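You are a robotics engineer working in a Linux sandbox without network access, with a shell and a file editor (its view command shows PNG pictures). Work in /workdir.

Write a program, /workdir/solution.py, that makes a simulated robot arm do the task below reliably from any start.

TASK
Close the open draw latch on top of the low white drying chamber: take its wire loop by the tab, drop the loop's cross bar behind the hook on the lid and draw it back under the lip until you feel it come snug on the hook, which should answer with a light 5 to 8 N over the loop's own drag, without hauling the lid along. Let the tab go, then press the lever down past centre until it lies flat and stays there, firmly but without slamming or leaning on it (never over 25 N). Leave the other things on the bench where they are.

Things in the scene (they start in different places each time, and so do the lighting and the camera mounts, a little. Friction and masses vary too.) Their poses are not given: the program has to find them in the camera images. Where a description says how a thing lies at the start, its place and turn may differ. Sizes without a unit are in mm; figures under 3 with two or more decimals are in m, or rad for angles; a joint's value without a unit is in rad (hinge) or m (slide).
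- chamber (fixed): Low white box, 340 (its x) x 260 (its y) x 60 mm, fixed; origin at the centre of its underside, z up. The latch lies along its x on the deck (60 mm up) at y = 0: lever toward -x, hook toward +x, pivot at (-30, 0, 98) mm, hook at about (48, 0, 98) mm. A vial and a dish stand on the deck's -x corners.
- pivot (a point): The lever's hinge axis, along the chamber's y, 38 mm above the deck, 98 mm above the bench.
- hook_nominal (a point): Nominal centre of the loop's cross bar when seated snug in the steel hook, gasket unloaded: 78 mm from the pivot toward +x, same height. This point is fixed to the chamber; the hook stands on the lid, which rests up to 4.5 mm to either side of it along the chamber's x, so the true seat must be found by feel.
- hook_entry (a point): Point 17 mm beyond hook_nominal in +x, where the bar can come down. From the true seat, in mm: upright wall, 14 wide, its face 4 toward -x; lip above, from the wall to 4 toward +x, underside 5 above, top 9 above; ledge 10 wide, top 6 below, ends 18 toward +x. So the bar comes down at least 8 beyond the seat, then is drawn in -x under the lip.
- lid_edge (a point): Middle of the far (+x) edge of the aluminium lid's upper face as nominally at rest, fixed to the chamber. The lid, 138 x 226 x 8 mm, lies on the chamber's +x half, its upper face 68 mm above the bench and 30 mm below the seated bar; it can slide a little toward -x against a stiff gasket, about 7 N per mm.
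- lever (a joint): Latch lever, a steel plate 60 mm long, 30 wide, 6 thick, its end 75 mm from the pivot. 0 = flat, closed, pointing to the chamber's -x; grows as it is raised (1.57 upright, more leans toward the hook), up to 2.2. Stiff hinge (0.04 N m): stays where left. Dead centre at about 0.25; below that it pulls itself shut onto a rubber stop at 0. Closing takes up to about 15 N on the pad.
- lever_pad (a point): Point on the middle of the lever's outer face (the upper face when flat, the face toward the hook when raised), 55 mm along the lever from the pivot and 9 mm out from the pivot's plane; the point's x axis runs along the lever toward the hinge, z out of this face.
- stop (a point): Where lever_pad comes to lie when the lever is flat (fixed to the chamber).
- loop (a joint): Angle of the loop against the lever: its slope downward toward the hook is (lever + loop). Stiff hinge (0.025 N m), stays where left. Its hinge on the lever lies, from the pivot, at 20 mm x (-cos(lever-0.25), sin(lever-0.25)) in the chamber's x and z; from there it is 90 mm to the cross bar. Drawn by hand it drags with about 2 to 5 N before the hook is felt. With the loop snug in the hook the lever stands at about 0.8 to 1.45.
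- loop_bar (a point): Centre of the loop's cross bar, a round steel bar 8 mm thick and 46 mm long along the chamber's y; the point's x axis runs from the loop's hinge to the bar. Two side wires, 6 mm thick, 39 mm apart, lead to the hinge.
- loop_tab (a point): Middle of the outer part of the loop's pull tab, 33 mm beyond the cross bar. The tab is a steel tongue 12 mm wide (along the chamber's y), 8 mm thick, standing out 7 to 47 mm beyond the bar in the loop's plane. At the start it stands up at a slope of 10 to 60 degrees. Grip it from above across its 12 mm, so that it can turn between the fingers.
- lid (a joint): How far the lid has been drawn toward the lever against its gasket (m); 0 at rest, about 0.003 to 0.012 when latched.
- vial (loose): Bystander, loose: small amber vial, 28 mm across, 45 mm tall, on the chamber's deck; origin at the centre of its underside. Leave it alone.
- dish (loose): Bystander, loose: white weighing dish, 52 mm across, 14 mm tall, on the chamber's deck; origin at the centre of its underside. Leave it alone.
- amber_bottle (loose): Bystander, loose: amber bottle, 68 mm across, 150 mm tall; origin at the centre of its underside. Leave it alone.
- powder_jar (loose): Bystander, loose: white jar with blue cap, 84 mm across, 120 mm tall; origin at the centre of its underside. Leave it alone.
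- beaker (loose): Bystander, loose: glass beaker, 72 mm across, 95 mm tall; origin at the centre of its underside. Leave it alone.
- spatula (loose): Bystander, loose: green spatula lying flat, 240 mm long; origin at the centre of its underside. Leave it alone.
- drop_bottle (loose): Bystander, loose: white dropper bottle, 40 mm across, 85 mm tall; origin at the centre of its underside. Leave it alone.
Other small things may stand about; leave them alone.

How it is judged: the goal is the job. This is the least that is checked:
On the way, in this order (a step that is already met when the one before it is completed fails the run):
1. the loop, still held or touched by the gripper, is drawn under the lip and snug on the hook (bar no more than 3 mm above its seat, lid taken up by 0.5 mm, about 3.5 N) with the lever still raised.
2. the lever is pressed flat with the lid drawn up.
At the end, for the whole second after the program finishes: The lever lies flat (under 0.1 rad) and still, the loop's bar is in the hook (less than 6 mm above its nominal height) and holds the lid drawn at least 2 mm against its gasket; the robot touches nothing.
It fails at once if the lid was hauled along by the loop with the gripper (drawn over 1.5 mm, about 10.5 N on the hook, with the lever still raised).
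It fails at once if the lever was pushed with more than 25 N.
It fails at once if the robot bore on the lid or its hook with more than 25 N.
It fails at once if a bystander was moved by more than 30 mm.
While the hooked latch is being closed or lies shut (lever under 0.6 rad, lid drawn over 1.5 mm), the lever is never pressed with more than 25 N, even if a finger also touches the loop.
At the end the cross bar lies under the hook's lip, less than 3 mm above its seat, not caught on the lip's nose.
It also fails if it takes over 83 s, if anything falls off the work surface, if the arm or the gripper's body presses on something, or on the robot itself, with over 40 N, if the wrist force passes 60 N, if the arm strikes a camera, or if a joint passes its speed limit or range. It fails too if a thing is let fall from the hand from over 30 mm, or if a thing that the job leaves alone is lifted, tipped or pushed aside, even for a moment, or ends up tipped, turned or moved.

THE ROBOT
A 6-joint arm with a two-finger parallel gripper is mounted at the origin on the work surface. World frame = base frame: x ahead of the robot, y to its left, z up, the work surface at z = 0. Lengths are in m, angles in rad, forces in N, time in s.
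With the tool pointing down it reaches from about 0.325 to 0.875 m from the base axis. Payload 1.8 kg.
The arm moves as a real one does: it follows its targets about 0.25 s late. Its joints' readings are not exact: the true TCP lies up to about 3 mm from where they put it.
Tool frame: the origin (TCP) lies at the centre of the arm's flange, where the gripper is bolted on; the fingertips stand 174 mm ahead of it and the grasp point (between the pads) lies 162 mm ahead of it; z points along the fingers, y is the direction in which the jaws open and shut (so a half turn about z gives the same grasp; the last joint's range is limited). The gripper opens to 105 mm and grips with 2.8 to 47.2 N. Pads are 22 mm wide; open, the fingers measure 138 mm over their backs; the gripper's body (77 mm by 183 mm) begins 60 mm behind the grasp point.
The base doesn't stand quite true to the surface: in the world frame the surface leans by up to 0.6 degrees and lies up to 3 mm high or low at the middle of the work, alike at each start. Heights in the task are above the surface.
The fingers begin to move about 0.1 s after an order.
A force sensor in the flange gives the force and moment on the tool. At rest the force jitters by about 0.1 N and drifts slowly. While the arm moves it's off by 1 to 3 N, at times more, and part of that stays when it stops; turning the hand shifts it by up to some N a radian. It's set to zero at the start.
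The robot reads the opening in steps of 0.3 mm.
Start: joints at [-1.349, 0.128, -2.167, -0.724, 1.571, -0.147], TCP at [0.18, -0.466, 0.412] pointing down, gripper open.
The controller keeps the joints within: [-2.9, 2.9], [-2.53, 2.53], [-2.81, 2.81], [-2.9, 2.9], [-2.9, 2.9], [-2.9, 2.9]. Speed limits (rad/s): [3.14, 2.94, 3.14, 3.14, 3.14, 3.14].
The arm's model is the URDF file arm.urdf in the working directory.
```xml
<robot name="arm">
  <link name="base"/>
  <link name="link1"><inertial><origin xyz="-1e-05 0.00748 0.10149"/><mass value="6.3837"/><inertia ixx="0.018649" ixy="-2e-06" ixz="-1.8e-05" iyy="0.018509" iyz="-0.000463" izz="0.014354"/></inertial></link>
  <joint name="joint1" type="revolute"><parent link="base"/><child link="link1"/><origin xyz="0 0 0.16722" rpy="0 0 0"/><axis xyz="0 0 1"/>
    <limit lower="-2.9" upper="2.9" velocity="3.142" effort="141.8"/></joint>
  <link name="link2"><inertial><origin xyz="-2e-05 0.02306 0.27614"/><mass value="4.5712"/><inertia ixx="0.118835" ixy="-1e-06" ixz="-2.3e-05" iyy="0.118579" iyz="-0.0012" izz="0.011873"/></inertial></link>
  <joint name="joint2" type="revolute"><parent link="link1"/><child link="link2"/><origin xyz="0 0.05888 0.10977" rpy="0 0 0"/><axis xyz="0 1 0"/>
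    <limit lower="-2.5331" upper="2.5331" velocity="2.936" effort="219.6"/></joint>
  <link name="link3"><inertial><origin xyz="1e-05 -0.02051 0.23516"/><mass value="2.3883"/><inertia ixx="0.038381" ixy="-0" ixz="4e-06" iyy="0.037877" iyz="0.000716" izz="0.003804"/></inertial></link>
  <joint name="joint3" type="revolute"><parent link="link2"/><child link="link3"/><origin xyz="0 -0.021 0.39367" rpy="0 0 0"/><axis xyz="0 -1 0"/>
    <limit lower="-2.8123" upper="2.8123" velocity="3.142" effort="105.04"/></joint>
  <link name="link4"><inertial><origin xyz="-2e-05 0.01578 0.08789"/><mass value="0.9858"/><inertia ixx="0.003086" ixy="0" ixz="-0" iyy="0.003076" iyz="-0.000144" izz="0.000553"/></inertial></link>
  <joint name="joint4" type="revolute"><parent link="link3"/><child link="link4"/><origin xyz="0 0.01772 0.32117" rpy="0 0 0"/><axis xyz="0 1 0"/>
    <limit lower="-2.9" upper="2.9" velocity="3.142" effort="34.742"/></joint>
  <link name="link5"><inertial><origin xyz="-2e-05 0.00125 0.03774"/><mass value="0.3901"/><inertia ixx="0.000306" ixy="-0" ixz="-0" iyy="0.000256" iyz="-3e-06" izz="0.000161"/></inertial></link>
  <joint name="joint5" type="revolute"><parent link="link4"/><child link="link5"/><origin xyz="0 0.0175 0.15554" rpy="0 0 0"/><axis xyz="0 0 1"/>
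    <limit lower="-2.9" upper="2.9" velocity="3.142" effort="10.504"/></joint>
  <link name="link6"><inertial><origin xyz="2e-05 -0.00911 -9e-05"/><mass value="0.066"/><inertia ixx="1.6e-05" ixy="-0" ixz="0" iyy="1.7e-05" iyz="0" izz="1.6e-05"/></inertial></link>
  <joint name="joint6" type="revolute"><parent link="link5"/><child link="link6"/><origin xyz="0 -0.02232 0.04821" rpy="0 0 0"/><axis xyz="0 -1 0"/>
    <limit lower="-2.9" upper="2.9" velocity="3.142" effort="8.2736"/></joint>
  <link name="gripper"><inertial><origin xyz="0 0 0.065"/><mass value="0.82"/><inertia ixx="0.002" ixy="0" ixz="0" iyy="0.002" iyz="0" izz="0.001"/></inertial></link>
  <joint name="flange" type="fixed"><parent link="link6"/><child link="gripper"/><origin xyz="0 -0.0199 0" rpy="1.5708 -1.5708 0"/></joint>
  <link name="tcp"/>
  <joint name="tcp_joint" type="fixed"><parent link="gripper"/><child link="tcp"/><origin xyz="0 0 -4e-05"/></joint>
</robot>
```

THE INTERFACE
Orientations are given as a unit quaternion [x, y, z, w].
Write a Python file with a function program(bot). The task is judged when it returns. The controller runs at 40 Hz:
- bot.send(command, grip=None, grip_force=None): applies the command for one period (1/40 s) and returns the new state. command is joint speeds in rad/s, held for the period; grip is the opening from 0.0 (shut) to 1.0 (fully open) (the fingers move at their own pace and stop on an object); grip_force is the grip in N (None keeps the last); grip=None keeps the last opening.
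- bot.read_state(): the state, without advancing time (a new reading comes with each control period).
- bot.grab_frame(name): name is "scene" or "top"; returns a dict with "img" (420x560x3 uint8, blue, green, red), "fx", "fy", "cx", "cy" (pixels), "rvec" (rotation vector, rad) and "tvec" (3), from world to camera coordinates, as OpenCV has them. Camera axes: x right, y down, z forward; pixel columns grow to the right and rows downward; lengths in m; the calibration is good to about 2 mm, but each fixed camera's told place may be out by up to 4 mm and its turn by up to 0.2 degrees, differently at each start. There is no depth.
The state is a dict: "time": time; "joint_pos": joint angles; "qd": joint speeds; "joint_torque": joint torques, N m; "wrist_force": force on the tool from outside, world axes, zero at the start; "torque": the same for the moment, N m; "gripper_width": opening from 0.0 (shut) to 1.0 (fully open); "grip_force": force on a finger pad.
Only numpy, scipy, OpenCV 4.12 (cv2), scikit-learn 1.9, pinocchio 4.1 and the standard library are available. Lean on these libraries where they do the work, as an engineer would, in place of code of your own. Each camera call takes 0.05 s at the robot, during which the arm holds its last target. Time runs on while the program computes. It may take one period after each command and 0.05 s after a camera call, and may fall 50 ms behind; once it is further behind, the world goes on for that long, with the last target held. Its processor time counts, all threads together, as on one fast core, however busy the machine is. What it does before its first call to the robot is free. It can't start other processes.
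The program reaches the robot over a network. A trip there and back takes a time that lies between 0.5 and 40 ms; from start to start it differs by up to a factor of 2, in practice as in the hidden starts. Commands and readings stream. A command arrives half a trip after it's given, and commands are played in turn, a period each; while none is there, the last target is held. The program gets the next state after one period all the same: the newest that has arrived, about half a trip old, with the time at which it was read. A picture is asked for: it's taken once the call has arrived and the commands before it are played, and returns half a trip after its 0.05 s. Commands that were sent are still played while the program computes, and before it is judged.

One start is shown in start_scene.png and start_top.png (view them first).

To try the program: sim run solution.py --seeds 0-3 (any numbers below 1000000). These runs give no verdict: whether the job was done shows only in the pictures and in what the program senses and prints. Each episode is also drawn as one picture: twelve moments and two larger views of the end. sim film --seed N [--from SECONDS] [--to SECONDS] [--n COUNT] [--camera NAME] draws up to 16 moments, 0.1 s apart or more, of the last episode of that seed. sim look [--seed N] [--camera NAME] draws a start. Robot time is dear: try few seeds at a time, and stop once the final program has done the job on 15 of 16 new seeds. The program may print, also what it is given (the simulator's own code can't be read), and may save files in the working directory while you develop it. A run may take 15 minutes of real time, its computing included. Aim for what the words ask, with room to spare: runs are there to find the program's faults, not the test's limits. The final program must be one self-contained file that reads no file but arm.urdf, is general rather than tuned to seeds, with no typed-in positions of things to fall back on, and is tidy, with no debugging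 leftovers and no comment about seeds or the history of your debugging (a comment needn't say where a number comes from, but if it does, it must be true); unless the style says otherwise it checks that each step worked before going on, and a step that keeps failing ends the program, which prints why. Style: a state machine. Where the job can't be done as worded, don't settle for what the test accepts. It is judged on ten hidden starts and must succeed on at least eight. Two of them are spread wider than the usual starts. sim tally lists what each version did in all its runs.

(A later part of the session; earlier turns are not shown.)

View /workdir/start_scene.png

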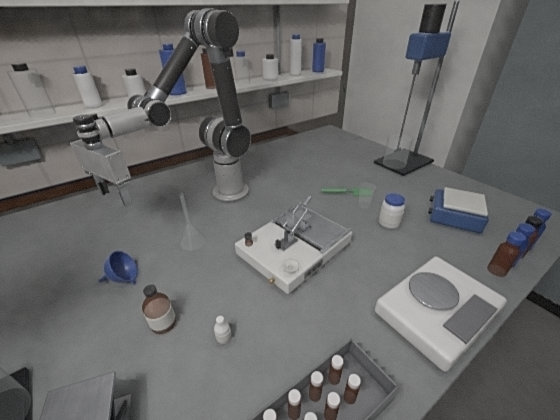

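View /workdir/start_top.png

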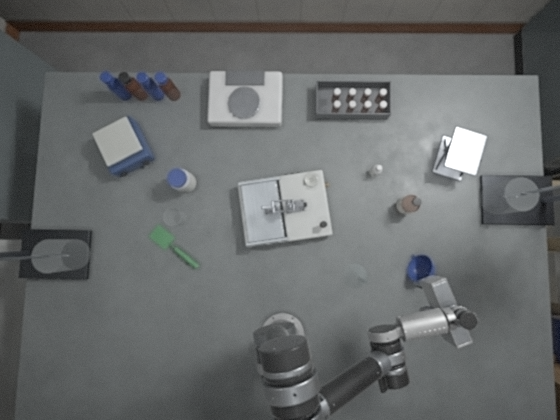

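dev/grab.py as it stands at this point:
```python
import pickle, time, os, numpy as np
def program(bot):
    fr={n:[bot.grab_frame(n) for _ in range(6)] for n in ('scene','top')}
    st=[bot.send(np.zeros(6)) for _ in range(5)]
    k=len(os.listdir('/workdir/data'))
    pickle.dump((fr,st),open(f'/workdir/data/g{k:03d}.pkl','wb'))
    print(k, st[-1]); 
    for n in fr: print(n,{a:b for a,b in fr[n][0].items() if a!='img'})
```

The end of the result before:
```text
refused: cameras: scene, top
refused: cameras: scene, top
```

```bash
cd /workdir; mv data/g003.pkl data/s0.pkl; mv data/g001.pkl data/s1.pkl; mv data/g002.pkl data/s2.pkl; mv data/g000.pkl data/s3.pkl
cat > dev/grab.py <<'E'
import pickle, numpy as np
def program(bot):
    fr={n:[bot.grab_frame(n) for _ in range(4)] for n in ('scene','top')}
    k='%06d'%int(abs(fr['top'][0]['tvec'][1])*1e6)
    pickle.dump((fr,None),open(f'/workdir/data/k{k}.pkl','wb'))
    print('key',k)
E
sim run dev/grab.py --seeds 4-23 > /tmp/o.txt; python3 - <<'E'
import re,os
t=open('/tmp/o.txt').read()
for s,k in re.findall(r'seed (\d+): ran.*?key (\d+)',t,re.S): os.rename(f'/workdir/data/k{k}.pkl',f'/workdir/data/s{s}.pkl')
E
ls data; tail -3 /tmp/o.txt
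cat > dev/mont.py <<'E'
import pickle,cv2,numpy as np
for n in('scene','top'):
  for h in (0,1):
    T=[]
    for s in range(12*h,12*h+12):
        fr,_=pickle.load(open(f'data/s{s}.pkl','rb'))
        f=fr[n][0]; im=np.mean([x['img'] for x in fr[n]],0).astype(np.uint8)
        K=np.array([[f['fx'],0,f['cx']],[0,f['fy'],f['cy']],[0,0,1]])
        p=cv2.projectPoints(np.array([[.55,0,.08]]),f['rvec'],f['tvec'],K,None)[0].ravel()
        c=cv2.getRectSubPix(im,(160,140),tuple(np.round(p)+.5))
        c=cv2.resize(c,None,fx=3,fy=3,interpolation=cv2.INTER_CUBIC); cv2.putText(c,str(s),(5,20),0,.7,(0,255,255),2);T.append(c)
    cv2.imwrite(f'/tmp/m_{n}{h}.png',np.vstack([np.hstack(T[i:i+4]) for i in (0,4,8)]))
f=fr['scene']; print(np.std([x['img'].astype(float) for x in f],0,ddof=1).mean())
for n in fr:
    f=fr[n][0];R=cv2.Rodrigues(f['rvec'])[0];print(-R.T@f['tvec'])
E
python3 dev/mont.py
```

View /tmp/m_scene0.png

View /tmp/m_top0.png

View /tmp/m_scene1.png

```text
s0.pkl
s1.pkl
s10.pkl
s11.pkl
s12.pkl
s13.pkl
s14.pkl
s15.pkl
s16.pkl
s17.pkl
s18.pkl
s19.pkl
s2.pkl
s20.pkl
s21.pkl
s22.pkl
s23.pkl
s3.pkl
s4.pkl
s5.pkl
s6.pkl
s7.pkl
s8.pkl
s9.pkl
  printed:
    key 486708
20 run
1.838057403885694
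[ 1.13316175 -0.49308046  0.71189362]
[ 0.38625888 -0.03395618  1.29641053]
```

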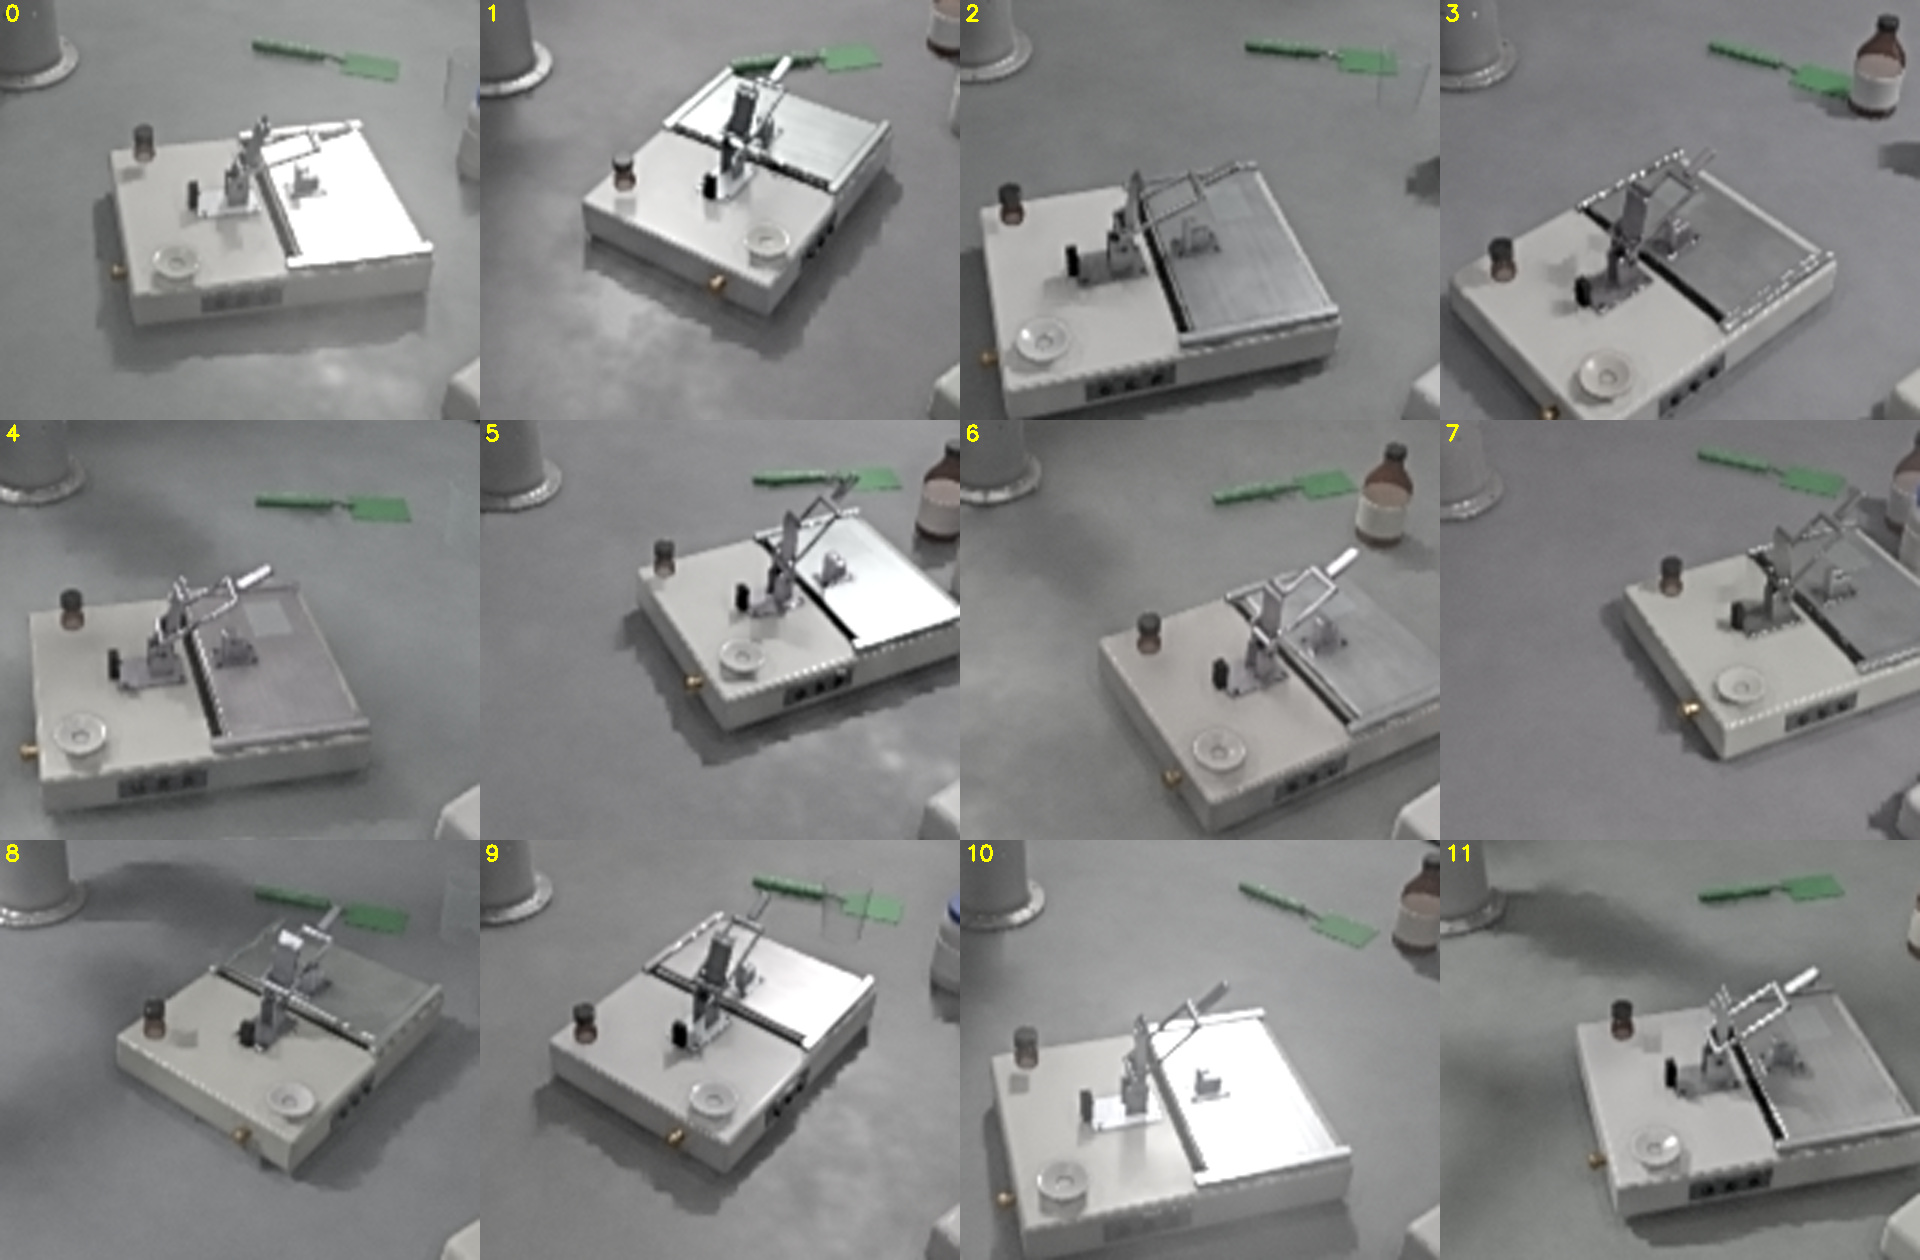

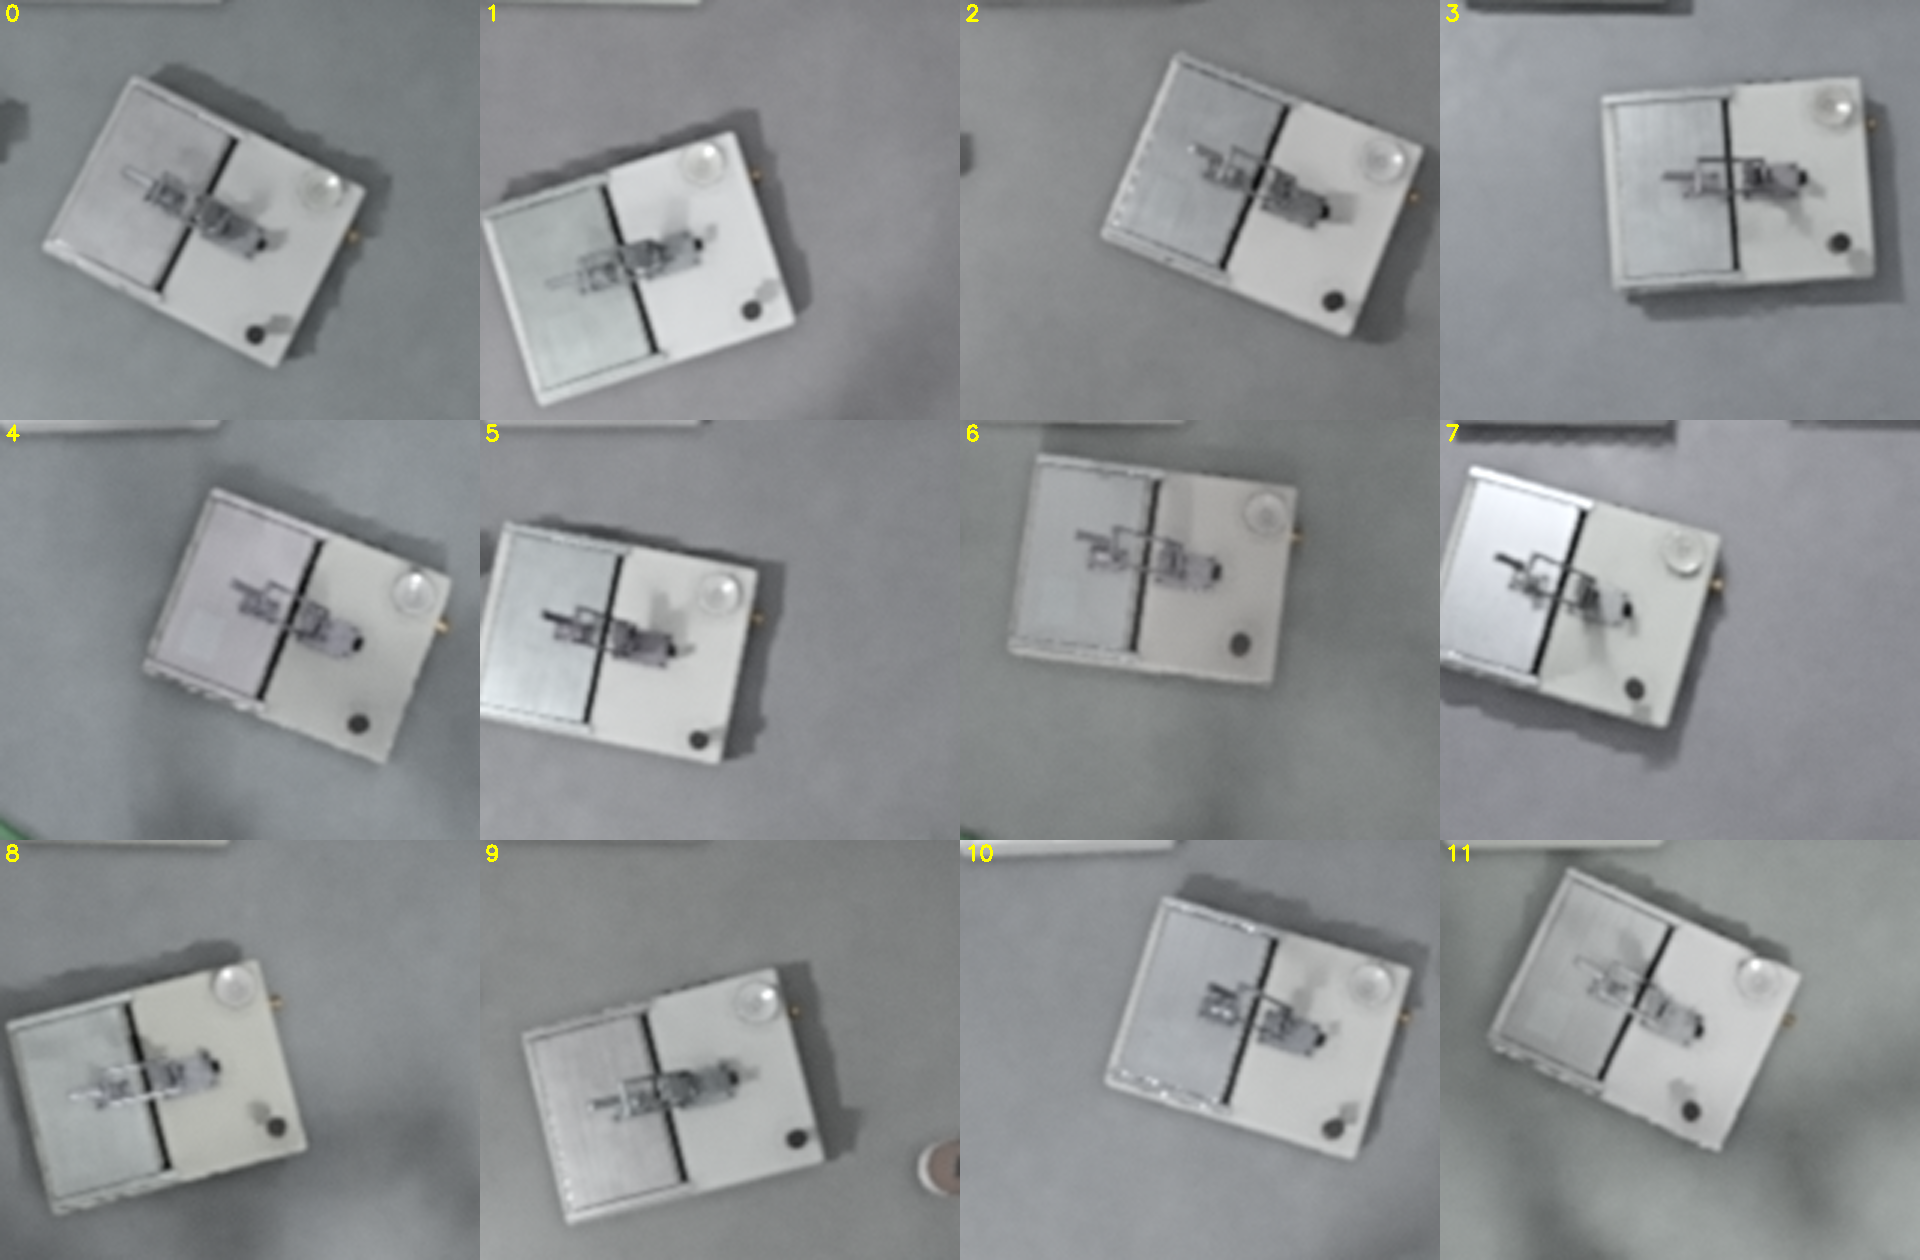

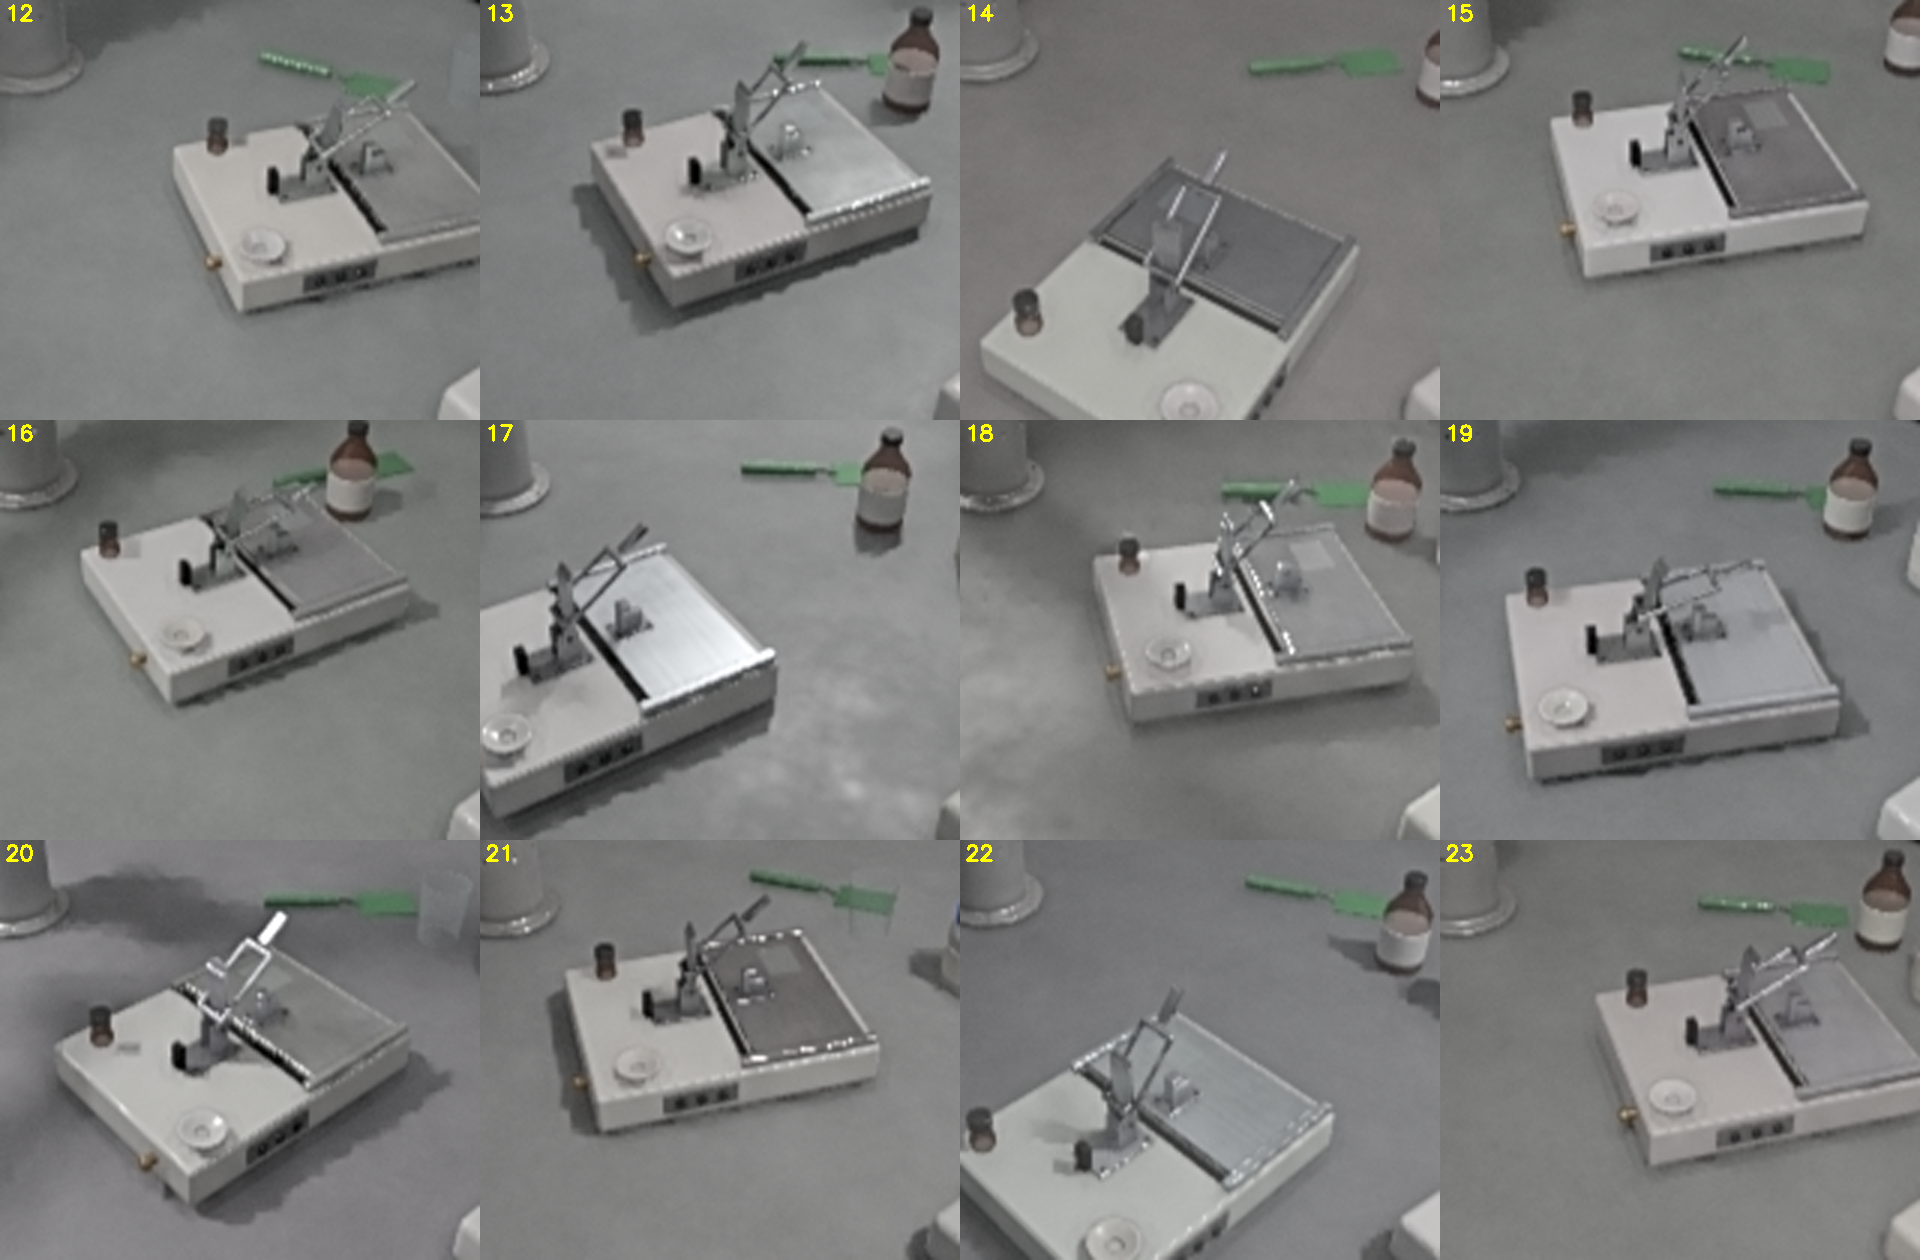

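```bash
cd /workdir; cat > dev/v0.py <<'E'
import pickle,cv2,numpy as np,time
from scipy.optimize import minimize
from scipy.ndimage import map_coordinates
class Cam:
    def __init__(s,fr):
        f=fr[0]; s.bgr=np.mean([x['img'] for x in fr],0).astype(np.float32); s.g=s.bgr.mean(2)
        s.R=cv2.Rodrigues(np.asarray(f['rvec'],float))[0]; s.t=np.asarray(f['tvec']); s.f=np.array([f['fx'],f['fy']]); s.c=np.array([f['cx'],f['cy']])
    def pr(s,P):
        q=P@s.R.T+s.t; return q[...,:2]/q[...,2:]*s.f+s.c
    def samp(s,P,img=None):
        u=s.pr(P); img=s.g if img is None else img
        return map_coordinates(img,[u[...,1],u[...,0]],order=1,mode='nearest')
def load(k):
    fr,_=pickle.load(open(f'/workdir/data/s{k}.pkl','rb')); return {n:Cam(fr[n]) for n in fr}
def W(pose,P):
    x,y,a=pose[:3]; c,s=np.cos(a),np.sin(a)
    return P@np.array([[c,s,0],[-s,c,0],[0,0,1]])+[x,y,pose[3] if len(pose)>3 else 0]
def coarse(cam):
    st=.005; xs=np.arange(.05,1.1,st); ys=np.arange(-.65,.65,st)
    X,Y=np.meshgrid(xs,ys,indexing='ij'); im=np.log(cam.samp(np.stack([X,Y,0*X+.06],-1))+10).astype(np.float32)
    im=cv2.GaussianBlur(im,(0,0),.8)
    gx=np.tanh(cv2.Sobel(im,cv2.CV_32F,0,1)/8/.04); gy=np.tanh(cv2.Sobel(im,cv2.CV_32F,1,0)/8/.04)
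    r=np.arange(-46,47)*st; U,V=np.meshgrid(r,r,indexing='ij'); best=[]
    for a in np.radians(np.arange(0,360,4)):
        u=U*np.cos(a)+V*np.sin(a); v=-U*np.sin(a)+V*np.cos(a)
        T=((abs(u)<.17)&(abs(v)<.13))*1.-1.5*((abs(u-.015)<.005)&(abs(v)<.11))
        T=cv2.GaussianBlur(T.astype(np.float32),(0,0),1)
        S=cv2.filter2D(gx,-1,cv2.Sobel(T,-1,0,1))+cv2.filter2D(gy,-1,cv2.Sobel(T,-1,1,0))
        i=np.unravel_index(S.argmax(),S.shape); best.append((S.max(),xs[i[0]],ys[i[1]],a))
    best.sort(reverse=True); b=best[0]
    o=[x for x in best if abs((x[3]-b[3]+np.pi)%(2*np.pi)-np.pi)>.4 or np.hypot(x[1]-b[1],x[2]-b[2])>.05][0]
    return np.array(b[1:]),b[0],o[0]
def fine(cam,p):
    A=[];N=[]
    for t in np.linspace(-.12,.12,30): A+=[(-.17,t,.06),(.17,t,.06)];N+=[(1,0,0),(-1,0,0)]
    for t in np.linspace(-.16,0,25): A+=[(t,-.13,.06),(t,.13,.06)];N+=[(0,1,0),(0,-1,0)]
    A=np.array(A);N=np.array(N)*.003; L=np.log(cam.g+10)
    f=lambda z:-np.mean(np.tanh((cam.samp(W(p+z*[.001,.001,.01],A+N),L)-cam.samp(W(p+z*[.001,.001,.01],A-N),L))/.4))
    r=minimize(f,np.zeros(3),method='Nelder-Mead',options=dict(initial_simplex=np.vstack([np.zeros(3),2*np.eye(3)]),xatol=.02))
    return p+r.x*[.001,.001,.01]
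if __name__=='__main__':
    T=[];P={}
    for k in range(24):
        c=load(k); t=time.time(); p,s,o=coarse(c['top']); p=fine(c['top'],p);P[k]=p
        print(k,p.round(4),round(np.degrees(p[2])),round(s),round(o),round(time.time()-t,2))
        X,Y=np.meshgrid(np.arange(-.2,.2,.001),np.arange(.16,-.16,-.001))
        T.append(c['top'].samp(W(p,np.stack([X,Y,0*X+.064],-1))))
    pickle.dump(P,open('/tmp/P.pkl','wb'))
    cv2.imwrite('/tmp/a.png',np.vstack([np.hstack(T[i:i+5]) for i in range(0,20,5)]))
    m=cv2.resize(np.mean(T,0),None,fx=3,fy=3); cv2.imwrite('/tmp/b.png',m)
    np.set_printoptions(linewidth=200)
    M=np.mean(T,0); print([(x-200,int(v)) for x,v in enumerate(M[70:110].mean(0)) if x%2==0 and (abs(x-30)<12 or abs(x-215)<20 or x>350)])
    print([(160-x,int(v)) for x,v in enumerate(M[:,260:340].mean(1)) if x%2==0 and (x<60 or x>260)])
E
python3 dev/v0.py
```

View /tmp/a.png

View /tmp/b.png

```text
0 [0.5373 0.0425 1.107 ] 63 2528 1731 0.87
1 [0.478  0.1023 1.8968] 109 2331 1616 0.87
2 [ 0.5723 -0.0813  1.1886] 68 2309 1534 0.82
3 [ 0.5846 -0.0774  1.6518] 95 1941 1347 0.68
4 [ 0.5575 -0.075   1.178 ] 67 2347 1632 0.87
5 [0.537  0.1384 1.3689] 78 2174 1512 0.88
6 [0.6303 0.0598 1.4573] 83 2097 1555 0.73
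7 [0.5928 0.143  1.318 ] 76 2357 1660 0.86
8 [0.5001 0.1046 1.8458] 106 2299 1641 0.86
9 [0.4886 0.06   1.8347] 105 2068 1454 0.87
10 [ 0.5803 -0.0764  1.2389] 71 2211 1517 0.71
11 [0.6036 0.0474 1.1252] 64 2558 1731 0.86
12 [0.5474 0.1518 1.2715] 73 2309 1610 0.85
13 [0.4995 0.1065 1.3471] 77 1996 1408 0.85
14 [ 0.6212 -0.079   1.9222] 110 2287 1584 0.72
15 [0.4701 0.0985 1.1434] 66 2595 1869 0.73
16 [0.4342 0.0881 1.4282] 82 1802 1281 0.73
17 [ 0.4633 -0.1164  1.4511] 83 2024 1404 0.68
18 [0.5144 0.0969 1.1761] 67 2498 1783 0.57
19 [ 0.5456 -0.0134  1.1586] 66 2230 1643 0.61
20 [0.5113 0.0215 1.5976] 92 2230 1646 0.6
21 [0.4665 0.0629 1.1868] 68 2492 1679 0.64
22 [ 0.6014 -0.114   1.7198] 99 2115 1423 0.72
23 [0.564  0.1077 1.2065] 69 2523 1770 0.82
[(-180, 102), (-178, 100), (-176, 99), (-174, 102), (-172, 113), (-170, 130), (-168, 150), (-166, 167), (-164, 178), (-162, 183), (-160, 184), (-4, 189), (-2, 188), (0, 182), (2, 169), (4, 146), (6, 113), (8, 79), (10, 60), (12, 66), (14, 92), (16, 122), (18, 147), (20, 165), (22, 175), (24, 180), (26, 181), (28, 181), (30, 181), (32, 181), (34, 181), (152, 180), (154, 176), (156, 173), (158, 172), (160, 173), (162, 174), (164, 172), (166, 165), (168, 153), (170, 138), (172, 126), (174, 120), (176, 119), (178, 121), (180, 123), (182, 125), (184, 127), (186, 128), (188, 129), (190, 130), (192, 131), (194, 132), (196, 132), (198, 133)]
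[(160, 129), (158, 128), (156, 126), (154, 125), (152, 123), (150, 121), (148, 119), (146, 118), (144, 116), (142, 114), (140, 112), (138, 110), (136, 110), (134, 113), (132, 120), (130, 131), (128, 142), (126, 153), (124, 163), (122, 171), (120, 177), (118, 178), (116, 174), (114, 167), (112, 161), (110, 162), (108, 168), (106, 174), (104, 178), (102, 180), (-102, 184), (-104, 184), (-106, 183), (-108, 178), (-110, 171), (-112, 163), (-114, 158), (-116, 161), (-118, 170), (-120, 179), (-122, 182), (-124, 176), (-126, 164), (-128, 148), (-130, 132), (-132, 121), (-134, 116), (-136, 116), (-138, 118), (-140, 121), (-142, 123), (-144, 124), (-146, 126), (-148, 128), (-150, 129), (-152, 130), (-154, 131), (-156, 132), (-158, 132)]
[ WARN:0@19.921] global loadsave.cpp:1063 imwrite_ Unsupported depth image for selected encoder is fallbacked to CV_8U.
```

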